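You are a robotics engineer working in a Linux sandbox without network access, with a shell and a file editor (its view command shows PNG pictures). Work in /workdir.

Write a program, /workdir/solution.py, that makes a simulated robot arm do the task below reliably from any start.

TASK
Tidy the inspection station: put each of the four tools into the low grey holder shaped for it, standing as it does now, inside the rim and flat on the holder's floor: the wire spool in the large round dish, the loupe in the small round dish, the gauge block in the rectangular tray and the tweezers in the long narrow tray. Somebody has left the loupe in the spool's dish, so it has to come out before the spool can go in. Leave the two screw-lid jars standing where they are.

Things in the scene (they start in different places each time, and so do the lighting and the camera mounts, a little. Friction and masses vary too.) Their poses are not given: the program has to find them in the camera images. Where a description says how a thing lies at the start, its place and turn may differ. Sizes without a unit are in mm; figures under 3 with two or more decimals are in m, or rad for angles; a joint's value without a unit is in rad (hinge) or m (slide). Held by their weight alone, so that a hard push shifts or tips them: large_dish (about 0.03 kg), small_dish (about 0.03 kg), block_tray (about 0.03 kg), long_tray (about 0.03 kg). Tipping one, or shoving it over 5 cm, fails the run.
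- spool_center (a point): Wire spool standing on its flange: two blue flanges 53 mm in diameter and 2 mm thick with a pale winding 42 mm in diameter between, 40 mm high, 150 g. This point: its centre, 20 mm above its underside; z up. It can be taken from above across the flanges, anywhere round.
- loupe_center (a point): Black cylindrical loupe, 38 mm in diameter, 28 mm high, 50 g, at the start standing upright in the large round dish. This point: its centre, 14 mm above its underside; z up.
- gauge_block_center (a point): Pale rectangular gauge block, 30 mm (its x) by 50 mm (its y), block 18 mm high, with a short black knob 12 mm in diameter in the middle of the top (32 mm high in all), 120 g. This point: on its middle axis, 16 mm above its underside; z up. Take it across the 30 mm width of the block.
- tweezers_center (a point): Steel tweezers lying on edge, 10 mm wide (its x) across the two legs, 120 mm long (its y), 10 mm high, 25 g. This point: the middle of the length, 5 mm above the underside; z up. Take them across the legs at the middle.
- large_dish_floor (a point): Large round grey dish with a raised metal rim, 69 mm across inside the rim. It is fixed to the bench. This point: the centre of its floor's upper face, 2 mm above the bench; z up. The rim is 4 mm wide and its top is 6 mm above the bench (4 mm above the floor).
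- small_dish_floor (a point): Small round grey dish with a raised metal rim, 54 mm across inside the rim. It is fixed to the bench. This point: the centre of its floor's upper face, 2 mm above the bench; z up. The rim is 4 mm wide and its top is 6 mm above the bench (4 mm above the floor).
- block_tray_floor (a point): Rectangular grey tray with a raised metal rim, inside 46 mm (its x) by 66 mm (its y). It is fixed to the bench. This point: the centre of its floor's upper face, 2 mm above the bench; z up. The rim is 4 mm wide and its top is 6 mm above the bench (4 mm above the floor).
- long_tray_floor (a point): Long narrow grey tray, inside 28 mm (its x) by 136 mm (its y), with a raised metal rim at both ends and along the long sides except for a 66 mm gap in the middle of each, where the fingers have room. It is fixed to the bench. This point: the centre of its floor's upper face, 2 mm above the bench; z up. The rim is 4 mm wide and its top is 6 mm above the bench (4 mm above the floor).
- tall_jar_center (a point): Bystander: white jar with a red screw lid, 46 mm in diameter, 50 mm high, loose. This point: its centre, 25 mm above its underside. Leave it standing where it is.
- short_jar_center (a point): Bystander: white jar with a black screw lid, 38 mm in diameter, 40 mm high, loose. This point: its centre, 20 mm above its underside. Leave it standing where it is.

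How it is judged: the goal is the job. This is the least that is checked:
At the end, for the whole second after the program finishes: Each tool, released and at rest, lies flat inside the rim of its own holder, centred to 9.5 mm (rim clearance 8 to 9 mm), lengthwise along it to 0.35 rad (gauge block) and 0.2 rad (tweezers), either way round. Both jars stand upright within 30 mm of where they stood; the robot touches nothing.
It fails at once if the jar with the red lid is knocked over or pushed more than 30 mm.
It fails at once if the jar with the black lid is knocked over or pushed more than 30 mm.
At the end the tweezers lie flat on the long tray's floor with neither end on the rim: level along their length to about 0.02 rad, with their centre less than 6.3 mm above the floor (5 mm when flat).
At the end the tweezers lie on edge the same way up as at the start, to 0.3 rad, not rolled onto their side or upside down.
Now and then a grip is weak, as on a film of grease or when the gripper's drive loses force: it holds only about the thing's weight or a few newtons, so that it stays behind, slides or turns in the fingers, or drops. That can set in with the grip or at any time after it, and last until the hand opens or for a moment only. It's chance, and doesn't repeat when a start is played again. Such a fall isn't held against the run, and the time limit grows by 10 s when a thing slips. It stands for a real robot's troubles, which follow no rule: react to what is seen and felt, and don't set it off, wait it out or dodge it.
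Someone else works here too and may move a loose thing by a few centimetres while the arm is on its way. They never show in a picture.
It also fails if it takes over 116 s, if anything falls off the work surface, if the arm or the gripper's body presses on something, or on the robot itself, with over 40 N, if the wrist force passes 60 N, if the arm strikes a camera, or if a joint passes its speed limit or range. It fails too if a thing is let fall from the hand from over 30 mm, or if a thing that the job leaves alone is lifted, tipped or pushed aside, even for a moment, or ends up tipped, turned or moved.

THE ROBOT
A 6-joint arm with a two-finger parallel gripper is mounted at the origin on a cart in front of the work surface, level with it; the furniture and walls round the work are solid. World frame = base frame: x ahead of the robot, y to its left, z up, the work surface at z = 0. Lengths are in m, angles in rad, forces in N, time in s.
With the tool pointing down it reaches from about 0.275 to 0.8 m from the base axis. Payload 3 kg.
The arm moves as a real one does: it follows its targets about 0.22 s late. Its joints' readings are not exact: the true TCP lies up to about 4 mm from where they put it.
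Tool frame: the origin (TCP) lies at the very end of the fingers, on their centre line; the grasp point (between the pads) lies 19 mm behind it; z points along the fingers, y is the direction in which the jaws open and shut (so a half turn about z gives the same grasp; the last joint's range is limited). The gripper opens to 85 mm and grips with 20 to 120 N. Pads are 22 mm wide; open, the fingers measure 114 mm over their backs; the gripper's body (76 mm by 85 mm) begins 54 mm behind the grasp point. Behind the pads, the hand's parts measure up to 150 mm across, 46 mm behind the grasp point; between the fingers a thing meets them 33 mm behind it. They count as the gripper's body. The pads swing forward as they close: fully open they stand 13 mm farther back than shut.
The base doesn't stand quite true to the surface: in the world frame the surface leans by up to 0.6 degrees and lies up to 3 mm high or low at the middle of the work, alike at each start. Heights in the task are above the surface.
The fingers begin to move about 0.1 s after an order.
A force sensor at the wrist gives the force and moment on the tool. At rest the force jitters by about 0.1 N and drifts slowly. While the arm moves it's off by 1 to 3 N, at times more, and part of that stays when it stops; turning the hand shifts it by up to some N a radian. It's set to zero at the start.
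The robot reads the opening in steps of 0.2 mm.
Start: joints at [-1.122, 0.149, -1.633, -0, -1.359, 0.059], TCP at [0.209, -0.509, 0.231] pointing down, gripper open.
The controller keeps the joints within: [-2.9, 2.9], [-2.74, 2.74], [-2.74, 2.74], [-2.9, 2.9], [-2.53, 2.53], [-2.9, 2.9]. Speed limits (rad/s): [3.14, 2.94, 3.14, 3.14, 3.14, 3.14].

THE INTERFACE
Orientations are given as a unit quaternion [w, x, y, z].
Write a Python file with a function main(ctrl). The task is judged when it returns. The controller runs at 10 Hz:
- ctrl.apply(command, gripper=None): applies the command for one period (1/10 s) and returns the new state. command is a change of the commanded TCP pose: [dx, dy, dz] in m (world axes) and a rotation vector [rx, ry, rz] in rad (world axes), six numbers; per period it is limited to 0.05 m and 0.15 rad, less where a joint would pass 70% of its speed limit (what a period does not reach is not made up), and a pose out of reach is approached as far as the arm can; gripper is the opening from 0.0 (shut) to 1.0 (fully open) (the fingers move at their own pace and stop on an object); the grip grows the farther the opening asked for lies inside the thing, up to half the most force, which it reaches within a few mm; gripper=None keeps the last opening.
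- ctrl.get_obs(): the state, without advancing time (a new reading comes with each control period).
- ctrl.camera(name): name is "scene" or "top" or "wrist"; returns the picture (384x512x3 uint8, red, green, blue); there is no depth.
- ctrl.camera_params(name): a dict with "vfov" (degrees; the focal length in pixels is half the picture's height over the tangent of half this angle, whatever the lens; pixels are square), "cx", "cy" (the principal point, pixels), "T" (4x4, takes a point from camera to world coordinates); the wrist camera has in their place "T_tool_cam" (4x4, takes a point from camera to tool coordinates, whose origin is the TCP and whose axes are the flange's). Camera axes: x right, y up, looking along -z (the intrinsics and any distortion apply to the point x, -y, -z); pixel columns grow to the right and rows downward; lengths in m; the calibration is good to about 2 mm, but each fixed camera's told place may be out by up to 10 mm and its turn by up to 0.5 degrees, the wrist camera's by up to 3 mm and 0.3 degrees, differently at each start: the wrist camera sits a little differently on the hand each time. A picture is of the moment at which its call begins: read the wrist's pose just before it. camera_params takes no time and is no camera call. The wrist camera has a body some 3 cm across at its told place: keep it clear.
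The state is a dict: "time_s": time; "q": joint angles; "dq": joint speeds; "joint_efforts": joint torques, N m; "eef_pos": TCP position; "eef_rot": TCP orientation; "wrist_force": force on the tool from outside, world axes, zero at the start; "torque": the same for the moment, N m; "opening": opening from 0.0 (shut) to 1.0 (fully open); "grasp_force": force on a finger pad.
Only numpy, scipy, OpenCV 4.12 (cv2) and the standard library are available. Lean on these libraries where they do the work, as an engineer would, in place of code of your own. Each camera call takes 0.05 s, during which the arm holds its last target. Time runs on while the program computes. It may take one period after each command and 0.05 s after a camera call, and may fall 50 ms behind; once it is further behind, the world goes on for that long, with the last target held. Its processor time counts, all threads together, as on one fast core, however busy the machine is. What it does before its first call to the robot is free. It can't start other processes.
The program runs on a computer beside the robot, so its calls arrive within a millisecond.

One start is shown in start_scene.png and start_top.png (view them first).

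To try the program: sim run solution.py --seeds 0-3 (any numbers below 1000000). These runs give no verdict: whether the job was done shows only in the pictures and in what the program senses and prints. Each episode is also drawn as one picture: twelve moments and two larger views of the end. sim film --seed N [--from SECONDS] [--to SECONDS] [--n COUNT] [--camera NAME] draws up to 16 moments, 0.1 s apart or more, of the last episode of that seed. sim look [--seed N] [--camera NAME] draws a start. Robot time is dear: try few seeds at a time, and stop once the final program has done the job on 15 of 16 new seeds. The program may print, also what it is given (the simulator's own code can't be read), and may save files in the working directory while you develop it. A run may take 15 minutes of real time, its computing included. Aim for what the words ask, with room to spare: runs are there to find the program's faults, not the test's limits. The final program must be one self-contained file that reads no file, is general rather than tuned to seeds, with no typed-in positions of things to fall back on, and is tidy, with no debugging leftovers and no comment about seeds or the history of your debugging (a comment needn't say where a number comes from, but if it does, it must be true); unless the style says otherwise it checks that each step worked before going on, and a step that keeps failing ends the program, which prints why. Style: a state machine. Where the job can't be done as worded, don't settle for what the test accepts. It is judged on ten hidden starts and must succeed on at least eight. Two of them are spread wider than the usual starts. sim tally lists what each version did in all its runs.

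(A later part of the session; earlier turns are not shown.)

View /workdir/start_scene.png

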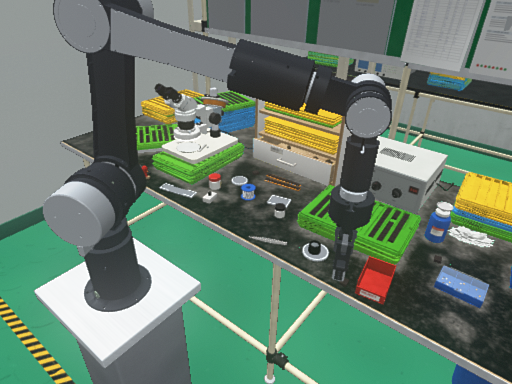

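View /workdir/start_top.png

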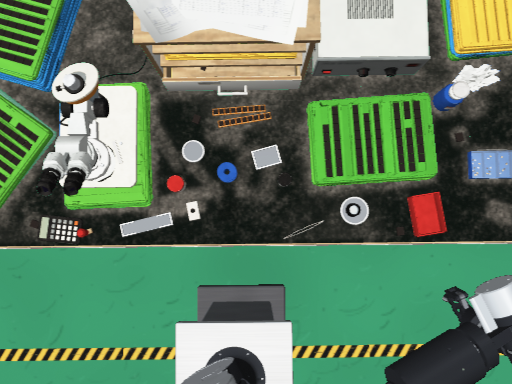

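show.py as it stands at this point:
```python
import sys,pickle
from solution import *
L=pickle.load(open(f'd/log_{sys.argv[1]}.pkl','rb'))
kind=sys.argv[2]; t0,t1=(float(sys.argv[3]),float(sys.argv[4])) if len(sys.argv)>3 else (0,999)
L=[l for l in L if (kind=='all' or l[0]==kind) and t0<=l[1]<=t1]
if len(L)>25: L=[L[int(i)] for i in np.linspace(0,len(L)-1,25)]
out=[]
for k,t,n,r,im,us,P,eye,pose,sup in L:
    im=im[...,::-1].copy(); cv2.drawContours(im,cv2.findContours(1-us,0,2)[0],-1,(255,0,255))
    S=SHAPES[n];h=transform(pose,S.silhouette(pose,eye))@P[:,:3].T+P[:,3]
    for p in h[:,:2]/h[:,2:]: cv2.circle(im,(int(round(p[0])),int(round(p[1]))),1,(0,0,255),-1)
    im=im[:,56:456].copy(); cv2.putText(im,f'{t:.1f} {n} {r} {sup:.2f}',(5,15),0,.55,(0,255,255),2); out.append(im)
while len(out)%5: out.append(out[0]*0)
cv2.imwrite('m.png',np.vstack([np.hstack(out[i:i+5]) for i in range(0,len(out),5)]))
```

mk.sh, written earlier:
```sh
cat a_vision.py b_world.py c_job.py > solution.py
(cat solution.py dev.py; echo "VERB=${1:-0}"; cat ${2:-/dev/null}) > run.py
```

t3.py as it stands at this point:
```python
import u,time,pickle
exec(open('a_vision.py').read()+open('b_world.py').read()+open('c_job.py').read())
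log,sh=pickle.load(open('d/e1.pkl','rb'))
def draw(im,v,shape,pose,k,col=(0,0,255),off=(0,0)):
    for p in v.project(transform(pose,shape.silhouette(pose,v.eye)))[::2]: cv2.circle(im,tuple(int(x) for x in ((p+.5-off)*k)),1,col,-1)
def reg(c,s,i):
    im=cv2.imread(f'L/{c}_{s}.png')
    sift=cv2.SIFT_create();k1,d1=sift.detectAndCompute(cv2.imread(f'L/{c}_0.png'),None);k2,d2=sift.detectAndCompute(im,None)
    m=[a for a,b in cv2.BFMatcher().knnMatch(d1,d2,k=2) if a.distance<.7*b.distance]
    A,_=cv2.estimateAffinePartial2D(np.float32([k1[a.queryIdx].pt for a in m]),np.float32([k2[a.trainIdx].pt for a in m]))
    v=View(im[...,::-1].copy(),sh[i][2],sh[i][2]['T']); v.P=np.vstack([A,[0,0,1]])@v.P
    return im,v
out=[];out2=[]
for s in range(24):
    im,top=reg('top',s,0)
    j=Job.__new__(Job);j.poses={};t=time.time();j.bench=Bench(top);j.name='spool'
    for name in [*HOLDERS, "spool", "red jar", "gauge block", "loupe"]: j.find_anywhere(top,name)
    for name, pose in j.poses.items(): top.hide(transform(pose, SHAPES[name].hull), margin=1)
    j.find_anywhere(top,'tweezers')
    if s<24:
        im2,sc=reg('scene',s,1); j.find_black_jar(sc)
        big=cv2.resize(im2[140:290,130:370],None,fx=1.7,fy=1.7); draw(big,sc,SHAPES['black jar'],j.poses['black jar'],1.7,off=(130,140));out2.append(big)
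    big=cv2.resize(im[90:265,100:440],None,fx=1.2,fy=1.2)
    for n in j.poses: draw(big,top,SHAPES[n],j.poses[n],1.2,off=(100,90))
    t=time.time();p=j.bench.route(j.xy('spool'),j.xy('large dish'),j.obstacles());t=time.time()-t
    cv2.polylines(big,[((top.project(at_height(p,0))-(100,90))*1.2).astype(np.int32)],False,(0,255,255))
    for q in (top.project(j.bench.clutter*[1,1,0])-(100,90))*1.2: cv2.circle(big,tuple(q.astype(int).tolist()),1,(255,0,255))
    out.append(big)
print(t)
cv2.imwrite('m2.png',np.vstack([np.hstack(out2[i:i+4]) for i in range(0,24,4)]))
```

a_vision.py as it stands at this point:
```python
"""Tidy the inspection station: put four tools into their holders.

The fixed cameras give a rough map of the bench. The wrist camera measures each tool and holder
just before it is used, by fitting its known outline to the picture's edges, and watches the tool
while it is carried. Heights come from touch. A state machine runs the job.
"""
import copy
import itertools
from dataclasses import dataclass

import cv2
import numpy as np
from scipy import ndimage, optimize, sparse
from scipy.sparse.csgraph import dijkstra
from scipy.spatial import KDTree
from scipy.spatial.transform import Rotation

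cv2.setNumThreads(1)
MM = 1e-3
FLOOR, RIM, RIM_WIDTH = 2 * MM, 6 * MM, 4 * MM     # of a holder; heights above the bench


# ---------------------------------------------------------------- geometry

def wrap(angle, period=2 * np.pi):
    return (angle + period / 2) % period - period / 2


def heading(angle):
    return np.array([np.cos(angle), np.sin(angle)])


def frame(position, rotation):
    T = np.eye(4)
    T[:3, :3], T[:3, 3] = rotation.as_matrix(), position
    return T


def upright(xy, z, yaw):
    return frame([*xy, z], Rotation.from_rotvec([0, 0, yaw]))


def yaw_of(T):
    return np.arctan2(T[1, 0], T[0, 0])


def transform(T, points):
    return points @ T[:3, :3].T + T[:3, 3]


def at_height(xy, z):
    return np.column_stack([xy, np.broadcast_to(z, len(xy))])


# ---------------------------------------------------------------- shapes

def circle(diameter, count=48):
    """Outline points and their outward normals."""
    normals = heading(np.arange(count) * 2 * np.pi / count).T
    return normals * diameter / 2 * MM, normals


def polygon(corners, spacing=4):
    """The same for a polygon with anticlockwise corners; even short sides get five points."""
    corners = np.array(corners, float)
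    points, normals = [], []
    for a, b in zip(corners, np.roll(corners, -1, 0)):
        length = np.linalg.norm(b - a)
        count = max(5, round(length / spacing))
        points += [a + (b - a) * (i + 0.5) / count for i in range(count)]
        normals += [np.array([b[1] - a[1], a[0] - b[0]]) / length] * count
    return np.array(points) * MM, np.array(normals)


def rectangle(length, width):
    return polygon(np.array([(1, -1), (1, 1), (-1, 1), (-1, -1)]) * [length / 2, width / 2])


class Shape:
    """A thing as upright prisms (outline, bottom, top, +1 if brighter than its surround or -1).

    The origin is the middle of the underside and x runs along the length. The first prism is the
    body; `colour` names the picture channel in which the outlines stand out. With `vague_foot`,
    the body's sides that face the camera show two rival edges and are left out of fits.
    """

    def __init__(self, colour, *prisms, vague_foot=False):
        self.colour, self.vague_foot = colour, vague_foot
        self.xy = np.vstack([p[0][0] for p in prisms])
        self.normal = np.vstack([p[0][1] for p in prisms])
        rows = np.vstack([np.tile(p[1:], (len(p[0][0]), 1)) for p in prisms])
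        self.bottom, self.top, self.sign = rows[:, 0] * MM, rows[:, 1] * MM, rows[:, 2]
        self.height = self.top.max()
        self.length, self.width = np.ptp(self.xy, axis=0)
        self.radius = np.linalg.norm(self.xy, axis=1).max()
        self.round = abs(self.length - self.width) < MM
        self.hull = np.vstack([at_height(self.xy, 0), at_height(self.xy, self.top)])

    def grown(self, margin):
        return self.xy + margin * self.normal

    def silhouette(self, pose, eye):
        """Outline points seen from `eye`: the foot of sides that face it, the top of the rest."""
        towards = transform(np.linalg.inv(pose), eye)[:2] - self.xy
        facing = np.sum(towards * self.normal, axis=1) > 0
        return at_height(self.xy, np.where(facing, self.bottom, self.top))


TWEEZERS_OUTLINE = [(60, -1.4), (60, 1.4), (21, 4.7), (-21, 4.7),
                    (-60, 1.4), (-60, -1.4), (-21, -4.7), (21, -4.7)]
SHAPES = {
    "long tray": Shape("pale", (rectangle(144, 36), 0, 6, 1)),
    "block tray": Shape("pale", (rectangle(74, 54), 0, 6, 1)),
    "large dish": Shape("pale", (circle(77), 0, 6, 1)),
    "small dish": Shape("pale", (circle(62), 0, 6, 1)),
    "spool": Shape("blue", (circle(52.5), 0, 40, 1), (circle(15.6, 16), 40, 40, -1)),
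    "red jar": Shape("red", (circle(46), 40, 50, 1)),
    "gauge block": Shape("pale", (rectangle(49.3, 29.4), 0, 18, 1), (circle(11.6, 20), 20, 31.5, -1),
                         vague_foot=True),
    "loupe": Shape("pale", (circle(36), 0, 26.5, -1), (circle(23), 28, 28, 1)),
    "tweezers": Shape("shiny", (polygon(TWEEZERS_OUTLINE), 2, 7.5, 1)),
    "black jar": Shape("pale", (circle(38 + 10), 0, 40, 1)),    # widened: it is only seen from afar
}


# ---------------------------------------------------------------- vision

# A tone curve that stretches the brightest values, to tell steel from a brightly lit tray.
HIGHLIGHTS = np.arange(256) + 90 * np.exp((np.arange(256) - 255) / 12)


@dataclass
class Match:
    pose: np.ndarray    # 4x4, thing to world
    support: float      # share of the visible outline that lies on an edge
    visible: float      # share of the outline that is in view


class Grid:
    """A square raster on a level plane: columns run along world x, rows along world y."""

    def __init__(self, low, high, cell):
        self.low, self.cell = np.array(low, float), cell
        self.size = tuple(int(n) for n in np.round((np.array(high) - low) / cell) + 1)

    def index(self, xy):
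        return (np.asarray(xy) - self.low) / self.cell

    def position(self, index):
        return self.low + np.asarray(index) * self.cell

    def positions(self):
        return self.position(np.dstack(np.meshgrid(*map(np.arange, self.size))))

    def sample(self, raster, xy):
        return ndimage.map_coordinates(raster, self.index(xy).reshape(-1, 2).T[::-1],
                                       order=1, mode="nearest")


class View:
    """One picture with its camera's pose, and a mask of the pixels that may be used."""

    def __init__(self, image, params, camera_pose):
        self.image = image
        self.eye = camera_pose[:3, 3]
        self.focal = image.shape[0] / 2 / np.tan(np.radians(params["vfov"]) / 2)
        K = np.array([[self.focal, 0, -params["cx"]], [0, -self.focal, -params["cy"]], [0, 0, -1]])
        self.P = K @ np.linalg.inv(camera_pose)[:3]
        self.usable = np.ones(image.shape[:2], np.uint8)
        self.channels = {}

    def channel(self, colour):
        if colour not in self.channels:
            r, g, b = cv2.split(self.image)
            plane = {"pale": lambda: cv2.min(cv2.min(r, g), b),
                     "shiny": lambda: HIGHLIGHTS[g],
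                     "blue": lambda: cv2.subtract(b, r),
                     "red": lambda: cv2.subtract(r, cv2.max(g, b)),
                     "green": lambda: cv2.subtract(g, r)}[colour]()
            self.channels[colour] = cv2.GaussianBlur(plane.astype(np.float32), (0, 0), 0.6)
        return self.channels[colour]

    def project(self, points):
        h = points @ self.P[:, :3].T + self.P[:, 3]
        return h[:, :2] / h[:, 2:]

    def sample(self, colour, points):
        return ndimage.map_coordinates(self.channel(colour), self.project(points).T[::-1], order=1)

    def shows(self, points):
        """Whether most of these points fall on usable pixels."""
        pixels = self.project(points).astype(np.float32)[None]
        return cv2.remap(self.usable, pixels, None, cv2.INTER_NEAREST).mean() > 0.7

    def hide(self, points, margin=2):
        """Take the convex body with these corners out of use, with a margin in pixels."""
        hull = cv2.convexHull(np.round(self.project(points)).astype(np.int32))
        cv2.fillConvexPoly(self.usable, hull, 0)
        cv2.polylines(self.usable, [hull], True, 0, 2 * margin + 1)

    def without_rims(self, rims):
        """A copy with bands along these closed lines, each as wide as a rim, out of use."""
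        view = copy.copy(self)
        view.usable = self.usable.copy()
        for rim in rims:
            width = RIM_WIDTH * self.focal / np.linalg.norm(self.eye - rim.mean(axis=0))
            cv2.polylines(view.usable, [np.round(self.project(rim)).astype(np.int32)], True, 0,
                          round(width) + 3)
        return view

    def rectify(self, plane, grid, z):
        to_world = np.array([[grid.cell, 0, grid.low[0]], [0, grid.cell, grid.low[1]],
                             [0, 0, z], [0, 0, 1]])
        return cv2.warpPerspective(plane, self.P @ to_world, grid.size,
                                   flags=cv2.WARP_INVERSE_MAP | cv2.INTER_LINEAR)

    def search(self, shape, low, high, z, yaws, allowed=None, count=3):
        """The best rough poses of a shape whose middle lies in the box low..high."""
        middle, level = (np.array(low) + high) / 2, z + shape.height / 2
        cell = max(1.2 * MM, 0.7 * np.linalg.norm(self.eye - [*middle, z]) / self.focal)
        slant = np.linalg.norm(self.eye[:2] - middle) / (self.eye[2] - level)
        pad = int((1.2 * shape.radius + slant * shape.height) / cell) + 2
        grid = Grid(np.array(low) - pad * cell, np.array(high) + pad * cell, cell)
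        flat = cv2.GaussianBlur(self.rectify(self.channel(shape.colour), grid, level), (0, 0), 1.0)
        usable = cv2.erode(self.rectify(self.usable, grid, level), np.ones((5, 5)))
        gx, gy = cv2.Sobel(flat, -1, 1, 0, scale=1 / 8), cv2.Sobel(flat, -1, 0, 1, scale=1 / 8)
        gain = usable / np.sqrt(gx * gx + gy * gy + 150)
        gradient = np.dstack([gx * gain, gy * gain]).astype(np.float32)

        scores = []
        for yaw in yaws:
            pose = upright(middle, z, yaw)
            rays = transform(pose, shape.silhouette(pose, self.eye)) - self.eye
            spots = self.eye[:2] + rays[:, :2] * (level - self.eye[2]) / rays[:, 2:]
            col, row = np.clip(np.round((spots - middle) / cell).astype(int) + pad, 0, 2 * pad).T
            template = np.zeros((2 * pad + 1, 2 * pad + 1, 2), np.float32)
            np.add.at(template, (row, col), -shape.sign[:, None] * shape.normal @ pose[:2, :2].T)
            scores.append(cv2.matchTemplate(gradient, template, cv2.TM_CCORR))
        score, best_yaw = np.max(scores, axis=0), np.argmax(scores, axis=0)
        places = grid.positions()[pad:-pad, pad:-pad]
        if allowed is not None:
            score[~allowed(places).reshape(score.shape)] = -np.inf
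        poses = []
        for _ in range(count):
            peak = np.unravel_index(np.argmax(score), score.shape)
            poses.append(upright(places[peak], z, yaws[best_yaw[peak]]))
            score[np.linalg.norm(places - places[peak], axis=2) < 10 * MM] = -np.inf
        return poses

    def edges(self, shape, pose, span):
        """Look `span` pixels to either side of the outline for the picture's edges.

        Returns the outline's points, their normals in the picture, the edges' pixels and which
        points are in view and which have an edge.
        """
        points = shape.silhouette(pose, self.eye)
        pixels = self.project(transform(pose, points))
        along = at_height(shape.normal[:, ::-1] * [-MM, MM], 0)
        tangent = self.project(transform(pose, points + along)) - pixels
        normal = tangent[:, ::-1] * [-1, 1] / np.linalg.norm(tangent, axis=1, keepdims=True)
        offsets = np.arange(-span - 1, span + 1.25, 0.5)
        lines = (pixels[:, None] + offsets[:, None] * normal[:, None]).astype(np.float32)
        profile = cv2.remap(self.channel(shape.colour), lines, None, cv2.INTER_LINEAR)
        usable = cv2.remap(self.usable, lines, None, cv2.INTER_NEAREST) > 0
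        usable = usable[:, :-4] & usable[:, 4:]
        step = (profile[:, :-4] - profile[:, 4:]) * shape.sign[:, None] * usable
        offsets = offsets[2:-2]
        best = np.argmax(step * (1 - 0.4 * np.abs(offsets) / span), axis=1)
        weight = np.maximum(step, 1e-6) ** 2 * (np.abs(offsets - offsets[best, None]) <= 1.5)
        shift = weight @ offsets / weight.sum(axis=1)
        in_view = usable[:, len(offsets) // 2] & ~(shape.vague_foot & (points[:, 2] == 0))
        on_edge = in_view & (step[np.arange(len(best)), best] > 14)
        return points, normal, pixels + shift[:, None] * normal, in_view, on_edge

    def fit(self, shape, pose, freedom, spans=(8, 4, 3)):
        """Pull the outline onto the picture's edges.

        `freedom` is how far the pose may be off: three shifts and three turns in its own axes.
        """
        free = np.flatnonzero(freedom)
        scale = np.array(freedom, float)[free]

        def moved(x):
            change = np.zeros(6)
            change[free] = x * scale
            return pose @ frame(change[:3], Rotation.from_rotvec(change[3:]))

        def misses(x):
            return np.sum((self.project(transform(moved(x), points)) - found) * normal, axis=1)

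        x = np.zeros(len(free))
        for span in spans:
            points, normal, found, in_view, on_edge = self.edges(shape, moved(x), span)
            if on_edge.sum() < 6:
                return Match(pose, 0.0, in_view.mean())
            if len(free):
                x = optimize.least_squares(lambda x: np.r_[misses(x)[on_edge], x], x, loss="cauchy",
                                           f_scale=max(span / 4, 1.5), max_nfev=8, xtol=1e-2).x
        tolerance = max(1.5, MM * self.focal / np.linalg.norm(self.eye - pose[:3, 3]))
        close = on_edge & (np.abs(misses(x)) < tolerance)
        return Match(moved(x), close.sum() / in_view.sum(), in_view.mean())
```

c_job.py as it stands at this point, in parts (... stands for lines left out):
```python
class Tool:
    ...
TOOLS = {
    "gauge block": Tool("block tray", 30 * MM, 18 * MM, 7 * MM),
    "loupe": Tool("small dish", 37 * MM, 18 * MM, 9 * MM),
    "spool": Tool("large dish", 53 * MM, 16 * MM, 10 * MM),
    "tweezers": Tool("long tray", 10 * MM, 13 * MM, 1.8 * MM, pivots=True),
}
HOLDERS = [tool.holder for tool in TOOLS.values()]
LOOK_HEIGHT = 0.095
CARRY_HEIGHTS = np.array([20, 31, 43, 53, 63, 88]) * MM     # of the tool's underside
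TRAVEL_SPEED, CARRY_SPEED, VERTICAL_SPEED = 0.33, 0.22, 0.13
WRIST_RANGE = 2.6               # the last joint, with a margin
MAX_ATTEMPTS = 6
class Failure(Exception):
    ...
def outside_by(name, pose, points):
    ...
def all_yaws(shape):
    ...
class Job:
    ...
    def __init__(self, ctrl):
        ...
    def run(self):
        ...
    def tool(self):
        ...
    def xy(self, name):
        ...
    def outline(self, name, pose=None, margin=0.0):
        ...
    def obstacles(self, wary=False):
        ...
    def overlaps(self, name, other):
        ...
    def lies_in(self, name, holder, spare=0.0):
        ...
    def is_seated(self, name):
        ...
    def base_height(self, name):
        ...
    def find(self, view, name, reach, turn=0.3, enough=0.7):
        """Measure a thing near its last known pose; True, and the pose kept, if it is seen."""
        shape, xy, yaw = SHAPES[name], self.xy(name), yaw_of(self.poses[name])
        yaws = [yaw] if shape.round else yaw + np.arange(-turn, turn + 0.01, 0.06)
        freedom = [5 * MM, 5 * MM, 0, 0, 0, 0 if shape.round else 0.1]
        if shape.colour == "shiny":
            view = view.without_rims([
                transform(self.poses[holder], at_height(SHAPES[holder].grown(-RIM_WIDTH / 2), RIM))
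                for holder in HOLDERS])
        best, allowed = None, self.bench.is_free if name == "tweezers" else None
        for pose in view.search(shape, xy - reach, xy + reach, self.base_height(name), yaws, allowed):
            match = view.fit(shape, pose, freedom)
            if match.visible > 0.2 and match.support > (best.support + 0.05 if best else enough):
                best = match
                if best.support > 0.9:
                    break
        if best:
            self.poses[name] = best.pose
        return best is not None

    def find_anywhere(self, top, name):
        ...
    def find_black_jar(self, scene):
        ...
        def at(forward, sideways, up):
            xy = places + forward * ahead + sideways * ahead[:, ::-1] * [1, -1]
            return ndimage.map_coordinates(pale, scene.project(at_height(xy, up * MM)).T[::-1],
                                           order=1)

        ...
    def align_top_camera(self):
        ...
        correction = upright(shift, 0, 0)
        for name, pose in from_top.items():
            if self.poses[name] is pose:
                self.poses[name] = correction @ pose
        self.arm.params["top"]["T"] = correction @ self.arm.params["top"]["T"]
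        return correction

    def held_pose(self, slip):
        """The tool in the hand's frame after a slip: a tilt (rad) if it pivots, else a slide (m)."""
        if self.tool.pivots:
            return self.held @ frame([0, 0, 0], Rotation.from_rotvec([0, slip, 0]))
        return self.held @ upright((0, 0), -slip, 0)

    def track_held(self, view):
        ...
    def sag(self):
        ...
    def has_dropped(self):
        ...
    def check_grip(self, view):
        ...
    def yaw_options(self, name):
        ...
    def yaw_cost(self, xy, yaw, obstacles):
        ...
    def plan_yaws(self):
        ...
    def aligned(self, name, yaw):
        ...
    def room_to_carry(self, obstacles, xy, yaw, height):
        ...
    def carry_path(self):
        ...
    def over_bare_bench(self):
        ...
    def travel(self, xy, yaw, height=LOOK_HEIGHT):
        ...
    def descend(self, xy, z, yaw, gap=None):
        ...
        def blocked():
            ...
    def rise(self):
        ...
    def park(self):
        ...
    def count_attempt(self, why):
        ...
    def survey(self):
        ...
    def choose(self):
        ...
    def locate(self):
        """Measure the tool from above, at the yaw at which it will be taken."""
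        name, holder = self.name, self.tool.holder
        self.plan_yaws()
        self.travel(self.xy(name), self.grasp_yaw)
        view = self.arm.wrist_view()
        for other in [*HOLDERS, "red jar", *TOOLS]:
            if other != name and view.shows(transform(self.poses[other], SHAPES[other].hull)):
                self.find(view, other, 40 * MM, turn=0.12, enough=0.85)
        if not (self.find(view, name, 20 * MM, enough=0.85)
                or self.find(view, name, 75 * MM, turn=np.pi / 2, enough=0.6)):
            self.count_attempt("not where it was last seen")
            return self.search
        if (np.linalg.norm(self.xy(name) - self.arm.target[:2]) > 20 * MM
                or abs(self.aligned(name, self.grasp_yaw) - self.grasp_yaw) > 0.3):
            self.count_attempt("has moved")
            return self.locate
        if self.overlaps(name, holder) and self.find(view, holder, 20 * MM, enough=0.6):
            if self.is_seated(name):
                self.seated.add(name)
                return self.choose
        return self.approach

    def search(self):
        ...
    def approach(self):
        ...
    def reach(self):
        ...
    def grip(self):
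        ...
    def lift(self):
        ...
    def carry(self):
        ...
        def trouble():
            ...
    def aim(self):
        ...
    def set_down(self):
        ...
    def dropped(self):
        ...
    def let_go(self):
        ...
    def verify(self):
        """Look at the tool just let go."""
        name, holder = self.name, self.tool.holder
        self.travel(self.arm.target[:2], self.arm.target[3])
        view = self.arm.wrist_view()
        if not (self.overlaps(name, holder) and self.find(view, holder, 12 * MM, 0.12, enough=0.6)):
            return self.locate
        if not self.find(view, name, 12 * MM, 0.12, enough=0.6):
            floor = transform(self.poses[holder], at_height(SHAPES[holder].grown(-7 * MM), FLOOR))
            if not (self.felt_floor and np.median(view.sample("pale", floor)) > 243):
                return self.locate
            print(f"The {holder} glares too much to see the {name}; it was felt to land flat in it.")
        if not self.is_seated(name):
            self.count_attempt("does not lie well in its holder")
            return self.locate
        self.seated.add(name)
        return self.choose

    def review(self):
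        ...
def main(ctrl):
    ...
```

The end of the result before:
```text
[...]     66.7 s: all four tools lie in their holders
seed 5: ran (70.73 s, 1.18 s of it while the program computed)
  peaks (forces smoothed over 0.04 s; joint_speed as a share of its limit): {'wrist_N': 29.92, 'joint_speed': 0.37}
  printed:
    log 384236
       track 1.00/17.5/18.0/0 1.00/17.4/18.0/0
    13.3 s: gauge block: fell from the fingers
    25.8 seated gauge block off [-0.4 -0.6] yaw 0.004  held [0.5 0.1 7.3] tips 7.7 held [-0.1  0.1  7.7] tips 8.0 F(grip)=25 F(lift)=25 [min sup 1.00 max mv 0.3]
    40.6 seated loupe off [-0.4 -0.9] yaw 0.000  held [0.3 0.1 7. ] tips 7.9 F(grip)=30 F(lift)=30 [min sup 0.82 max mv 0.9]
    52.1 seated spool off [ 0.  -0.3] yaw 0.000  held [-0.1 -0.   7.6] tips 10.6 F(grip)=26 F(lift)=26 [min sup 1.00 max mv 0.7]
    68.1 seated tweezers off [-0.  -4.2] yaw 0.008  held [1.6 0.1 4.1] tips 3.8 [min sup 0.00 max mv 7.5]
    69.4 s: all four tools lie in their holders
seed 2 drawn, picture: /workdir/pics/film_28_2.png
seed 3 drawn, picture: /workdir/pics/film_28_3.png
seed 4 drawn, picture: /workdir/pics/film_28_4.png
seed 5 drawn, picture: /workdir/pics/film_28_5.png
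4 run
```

```bash
cd /workdir; python3 show.py 411450 find 49 55; cp m.png m2.png; python3 show.py 384236 all 53 80
```

View /workdir/m2.png

View /workdir/m.png

View /workdir/pics/film_28_5.png

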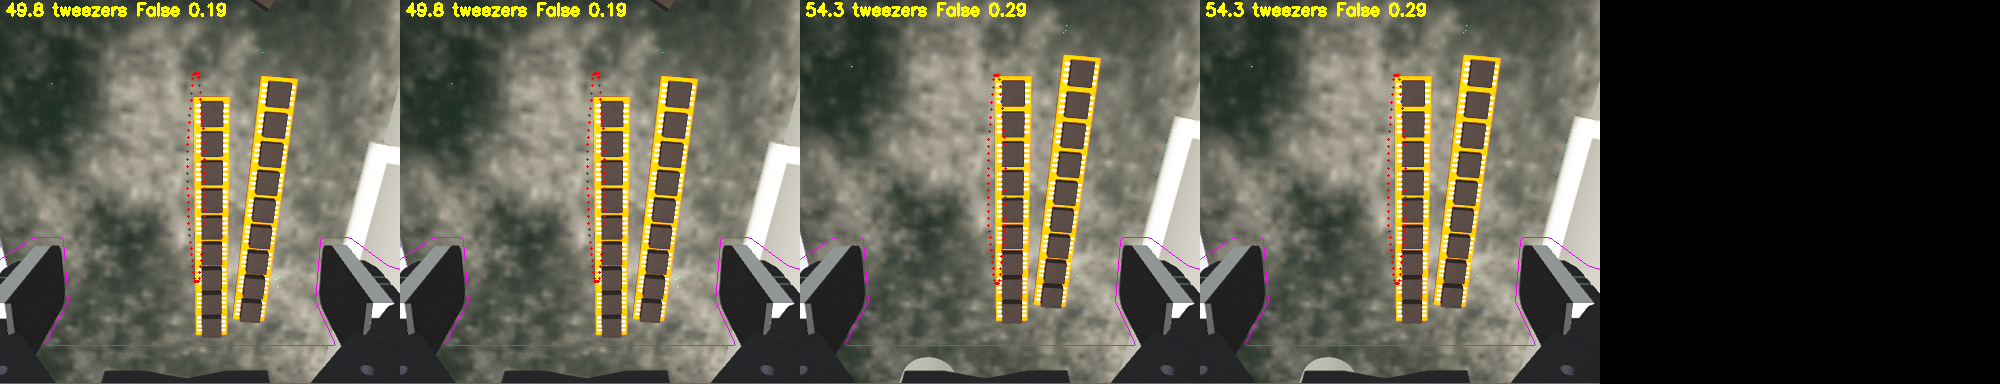

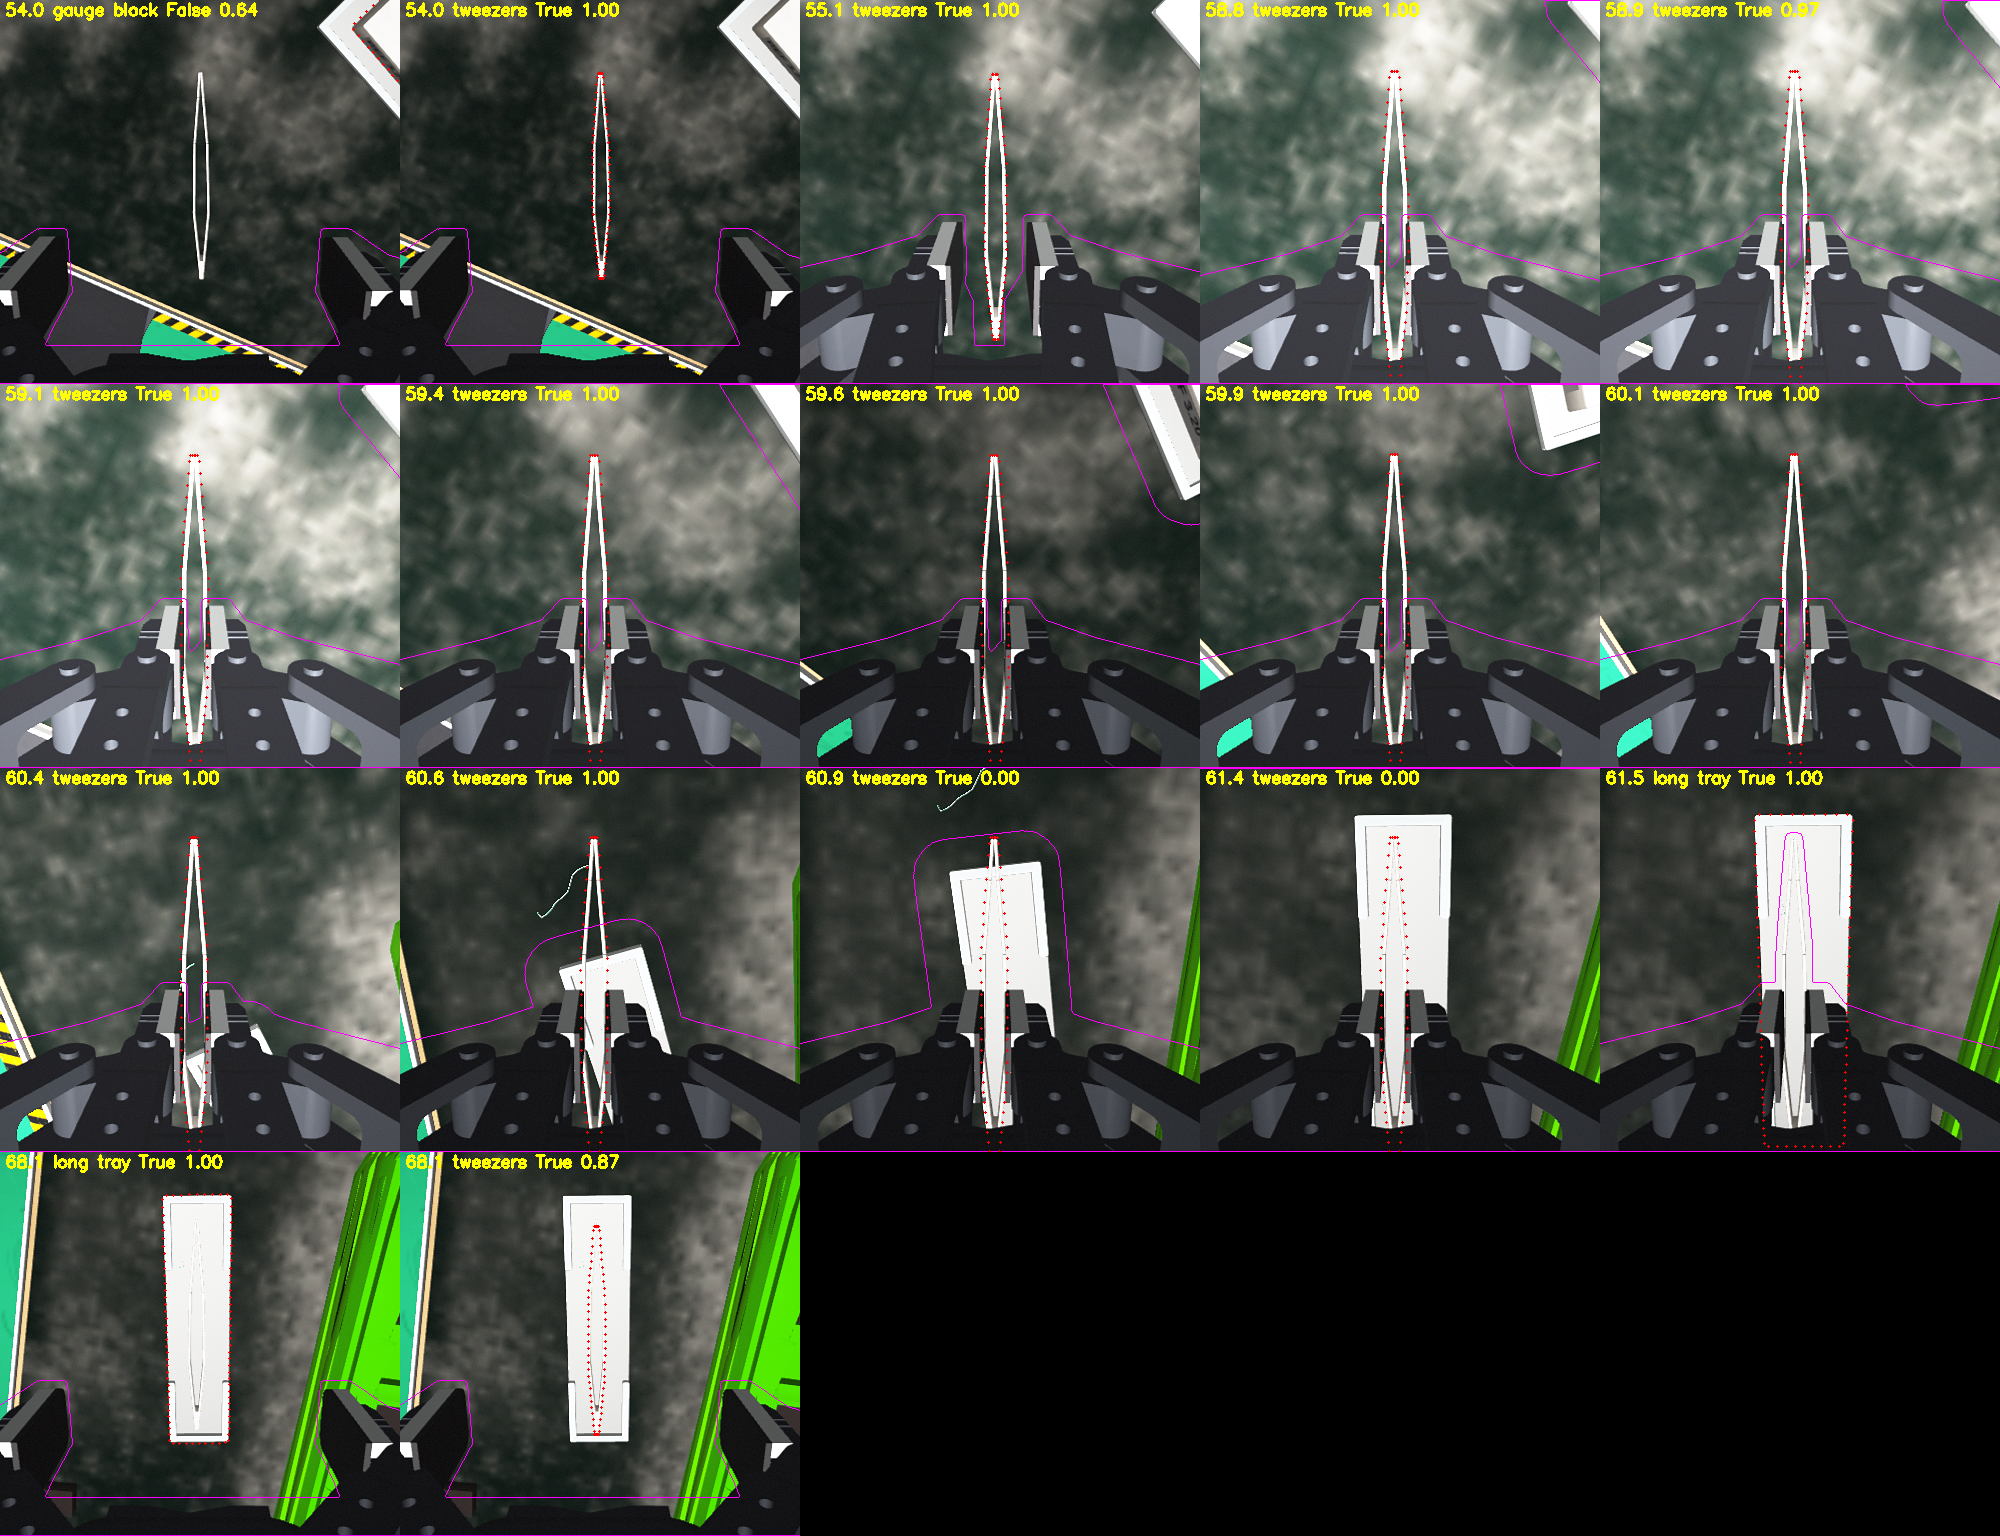

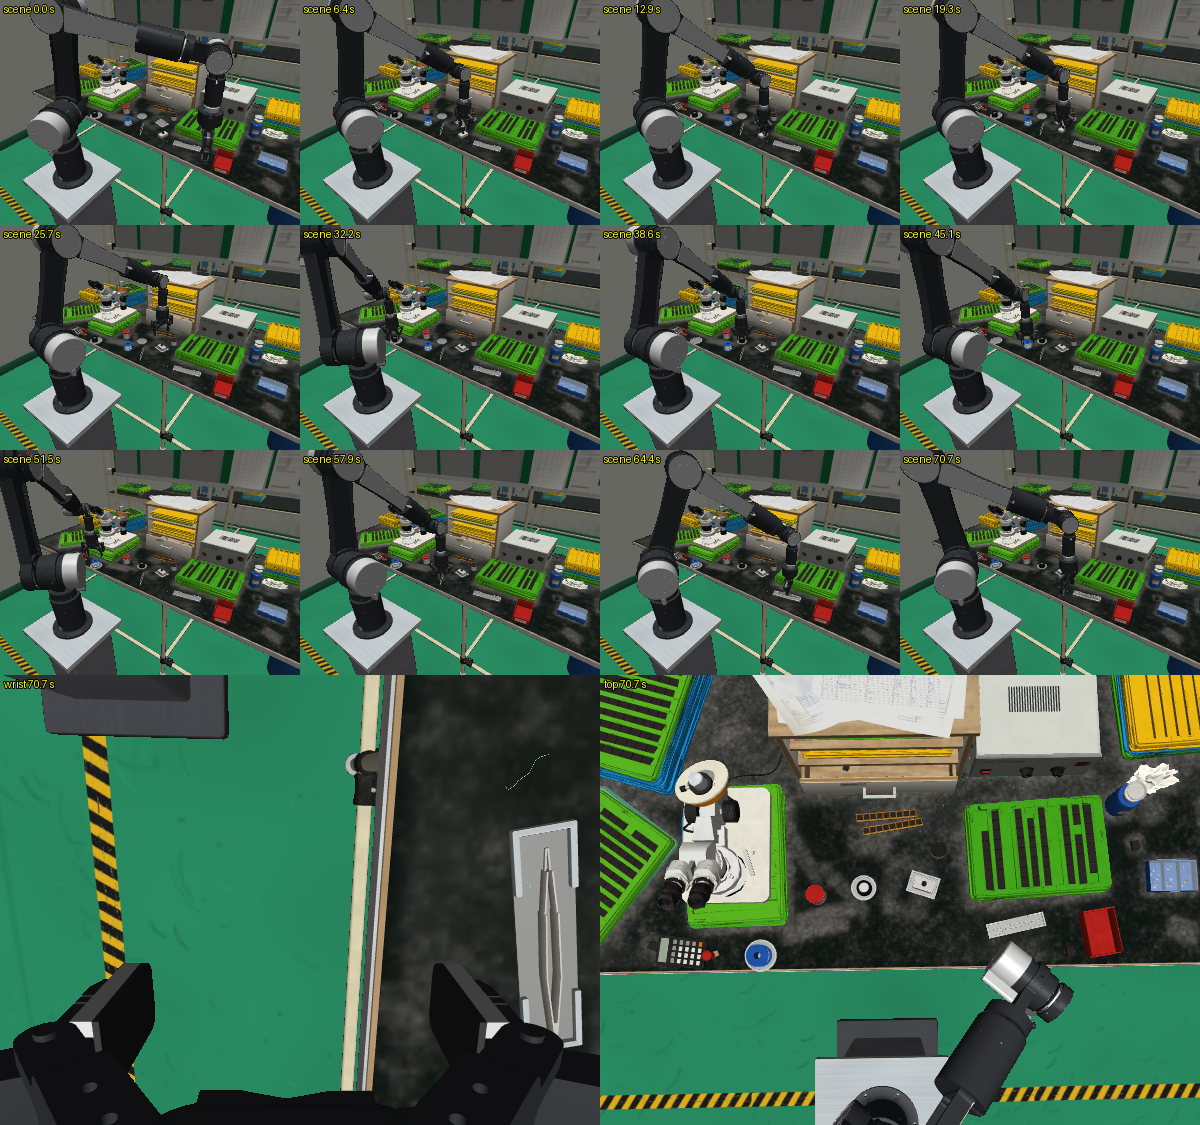

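```bash
cd /workdir; python3 - <<'E'
def sub(s,a,b):
    assert a in s, a
    return s.replace(a,b)
s=open('a_vision.py').read()
s=sub(s,"lambda: HIGHLIGHTS[g]","lambda: cv2.min(cv2.min(r, g), b) + HIGHLIGHTS[g]")
s=sub(s,"np.arange(256) + 90 * np.exp","90 * np.exp")
s=sub(s,"A tone curve that stretches","A boost that stretches")
open('a_vision.py','w').write(s)
s=open('c_job.py').read()
s=sub(s,'''grown(-RIM_WIDTH / 2), RIM))
                for holder in HOLDERS])''','''grown(-RIM_WIDTH / 2), z))
                for holder in HOLDERS for z in (FLOOR, RIM)])''')
s=sub(s,'''            return ndimage.map_coordinates(pale, scene.project(at_height(xy, up * MM)).T[::-1],
                                           order=1)
''','''            return scene.sample(pale, at_height(xy, up * MM))
''')
s=sub(s,'view.sample("pale", floor)','view.sample(view.channel("pale"), floor)')
s=sub(s,'''        if self.overlaps(name, holder) and self.find(view, holder, 20 * MM, enough=0.6):
            if self.is_seated(name):
                self.seated.add(name)
                return self.choose
''','''        if name == "tweezers" and self.attempts[name] and self.tweezers_rolled(view):
            raise Failure("the tweezers have rolled onto their side and cannot be stood up")
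        if (self.overlaps(name, holder) and self.find(view, holder, 20 * MM, enough=0.6)
                and self.is_seated(name)):
            self.seated.add(name)
            return self.choose
''')
s=sub(s,'''    def held_pose(''','''    def tweezers_rolled(self, view):
        """On edge, what they lie on shows between their legs; on their side it does not."""
        def brightness(sideways):
            line = np.linspace((-20, sideways, 7), (20, sideways, 7), 21) * MM
            return np.median(view.sample(view.channel("shiny"), transform(self.poses["tweezers"], line)))

        return brightness(0) > max(brightness(-9), brightness(9)) + 60

    def held_pose(''')
open('c_job.py','w').write(s)
s=open('a_vision.py').read()
s=sub(s,'''    def sample(self, colour, points):
        return ndimage.map_coordinates(self.channel(colour), ''','''    def sample(self, plane, points):
        return ndimage.map_coordinates(plane, ''')
open('a_vision.py','w').write(s)
E
cat > drop.py <<'E'
def _drops(names,frac):
    done=set(); c0=Job.carry
    def carry(self):
        if self.name in done or self.name not in names: return c0(self)
        arm=self.arm; st=type(arm).step; k=[0]; start=arm.position; goal=self.xy(self.tool.holder)
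        def step(t,gap=None):
            f=1-np.linalg.norm(arm.position[:2]-goal)/np.linalg.norm(start[:2]-goal)
            if k[0] or (f>frac and max(arm.position[2],t[2])-self.held[2,3]-self.surface.z(t[:2])<.024): k[0]+=1
            if k[0]==1: gap=self.tool.width+.004; done.add(self.name); print('FORCED DROP',self.name,round(f,2))
            if k[0]==4: gap=self.tool.width-.012
            st(arm,t,gap)
        arm.step=step
        r=c0(self)
        while 0<k[0]<6: step(arm.target)
        del arm.step
        if k[0] and self.has_dropped(): return self.dropped
        return r
    carry.__name__='carry'; Job.carry=carry
_drops(NAMES,FRAC)
E
sh mk.sh 0; sed -i 's/range(24)/range(48)/; s/if s<24/if s<0/; /^cv2.imwrite/d' t3.py; sed -i "s/    j.find_anywhere(top,'tweezers')/&; print(j.xy('tweezers').round(2),end=' ')/" t3.py; python3 t3.py
(echo "NAMES=['loupe','tweezers'];FRAC=.4"; cat drop.py) > x.py; sh mk.sh 0 x.py; sim run run.py --seeds 3
(echo "NAMES=['gauge block','spool','tweezers'];FRAC=.75"; cat drop.py) > x.py; sh mk.sh 0 x.py; sim run run.py --seeds 6-7
```

```text
[0.55 0.02] seed 3: ran (75.38 s, 1.18 s of it while the program computed)
  peaks (forces smoothed over 0.04 s; joint_speed as a share of its limit): {'wrist_N': 27.74, 'joint_speed': 0.41}; upsets: ['spool was moved 25 mm at 14.4 s']
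  printed:
    log 411450
    23.0 seated gauge block off [-0.3 -1.8] yaw 0.001  held [-0.7  0.1  7.3] tips 7.6 [min sup 1.00 max mv 0.2]
    FORCED DROP loupe 0.41
       track 0.79/0.9/33.7/60 0.78/0.9/33.7/60 0.75/1.0/33.7/60 0.81/0.7/33.7/60 0.94/0.4/33.7/60 0.06/0.4/41.1/0 0.00/0.4/27.7/0
    30.0 s: loupe: fell from the fingers
       find loupe False sup 0.00 vis 1.00 d=[0. 0. 0.] dyaw=0.000 cpu 0.01
       find loupe False sup 0.00 vis 1.00 d=[0. 0. 0.] dyaw=0.000 cpu 0.02
    32.5 s: loupe: not where it was last seen
    44.5 seated loupe off [-0.9 -0.2] yaw 0.000  held [0.2 0.  9. ] tips 9.9 F(grip)=26 F(lift)=26 held [0.3 0.1 9. ] tips 9.9 F(grip)=28 F(lift)=28 [min sup 0.70 max mv 1.3]
    46.9 s: spool: has moved
    57.7 seated spool off [-0.  -0.7] yaw 0.000  held [0.1 0.  7.7] tips 10.7 [min sup 1.00 max mv 0.9]
    72.3 seated tweezers off [-1.4  6.3] yaw 0.000  held [0.8 0.2 3.8] tips 3.6 [min sup 0.00 max mv 2.7]
    74.0 s: all four tools lie in their holders
seed 3 drawn, picture: /workdir/pics/film_29_3.png
1 run
seed 6: ran (75.24 s, 1.34 s of it while the program computed)
  peaks (forces smoothed over 0.04 s; joint_speed as a share of its limit): {'wrist_N': 27.38, 'joint_speed': 0.37}
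  printed:
    log 390356
    20.7 seated gauge block off [-0.4  0.8] yaw -0.001  held [0.7 0.1 7.6] tips 7.9 F(grip)=26 F(lift)=26 [min sup 1.00 max mv 0.4]
    34.3 seated loupe off [-0.3  0.2] yaw 0.000  held [-0.3  0.1  9. ] tips 9.8 F(grip)=28 F(lift)=28 [min sup 0.74 max mv 1.2]
    FORCED DROP spool 0.81
       track 1.00/1.0/48.5/62 1.00/1.0/48.5/62 1.00/1.0/48.5/62 1.00/1.0/48.5/62 1.00/1.0/48.5/62 1.00/1.0/48.5/62 1.00/1.0/48.5/62 1.00/1.0/48.5/62 1.00/1.0/48.5/62 1.00/1.0/48.5/62 0.24/1.0/57.0/0
    42.7 s: spool: fell from the fingers
       find spool False sup 0.05 vis 1.00 d=[0. 0. 0.] dyaw=0.000 cpu 0.02
       find spool False sup 0.00 vis 1.00 d=[0. 0. 0.] dyaw=0.000 cpu 0.02
       find spool False sup 0.00 vis 1.00 d=[0. 0. 0.] dyaw=0.000 cpu 0.02
    44.9 s: spool: not where it was last seen
       find spool False sup 0.17 vis 1.00 d=[0. 0. 0.] dyaw=0.000 cpu 0.02
       find spool False sup 0.17 vis 1.00 d=[0. 0. 0.] dyaw=0.000 cpu 0.02
    47.2 s: spool: not where it was last seen
       find spool False sup 0.30 vis 1.00 d=[0. 0. 0.] dyaw=0.000 cpu 0.01
    58.3 seated spool off [ 3.5 -5.2] yaw 0.000  held [-0.2  0.2  7.6] tips 10.6 held [-3.2 -0.1  7.5] tips 10.5 [min sup 0.53 max mv 0.7]
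    72.3 seated tweezers off [0. 0.] yaw -0.002  held [ 0.9 -0.   3.3] tips 3.0 [min sup 0.00 max mv 0.8]
    73.9 s: all four tools lie in their holders
seed 7: ran (63.72 s, 1.27 s of it while the program computed)
  peaks (forces smoothed over 0.04 s; joint_speed as a share of its limit): {'wrist_N': 25.54, 'joint_speed': 0.42}
  printed:
    log 406592
    20.1 seated gauge block off [0.3 0.7] yaw -0.006  held [ 0.6 -0.   7.4] tips 7.8 [min sup 1.00 max mv -0.2]
    34.4 seated loupe off [0.2 0.7] yaw 0.000  held [-0.1  0.2  7.2] tips 8.1 F(grip)=26 F(lift)=26 [min sup 0.82 max mv 1.0]
    FORCED DROP spool 0.79
    44.3 seated spool off [-0.4  0.2] yaw 0.000  held [-0.3  0.1  7.6] tips 10.6 [min sup 1.00 max mv 0.6]
    60.9 seated tweezers off [-0.1  0.6] yaw -0.002  held [ 0.7 -0.   3.9] tips 3.7 [min sup 0.00 max mv 7.6]
    62.4 s: all four tools lie in their holders
seed 6 drawn, picture: /workdir/pics/film_31_6.png
seed 7 drawn, picture: /workdir/pics/film_31_7.png
2 run
Traceback (most recent call last):
  File "/workdir/t3.py", line 25, in <module>
    t=time.time();p=j.bench.route(j.xy('spool'),j.xy('large dish'),j.obstacles());t=time.time()-t
                                                                   ~~~~~~~~~~~^^
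  File "<string>", line 655, in obstacles
AttributeError: 'Job' object has no attribute 'seated'. Did you mean: 'is_seated'?
```

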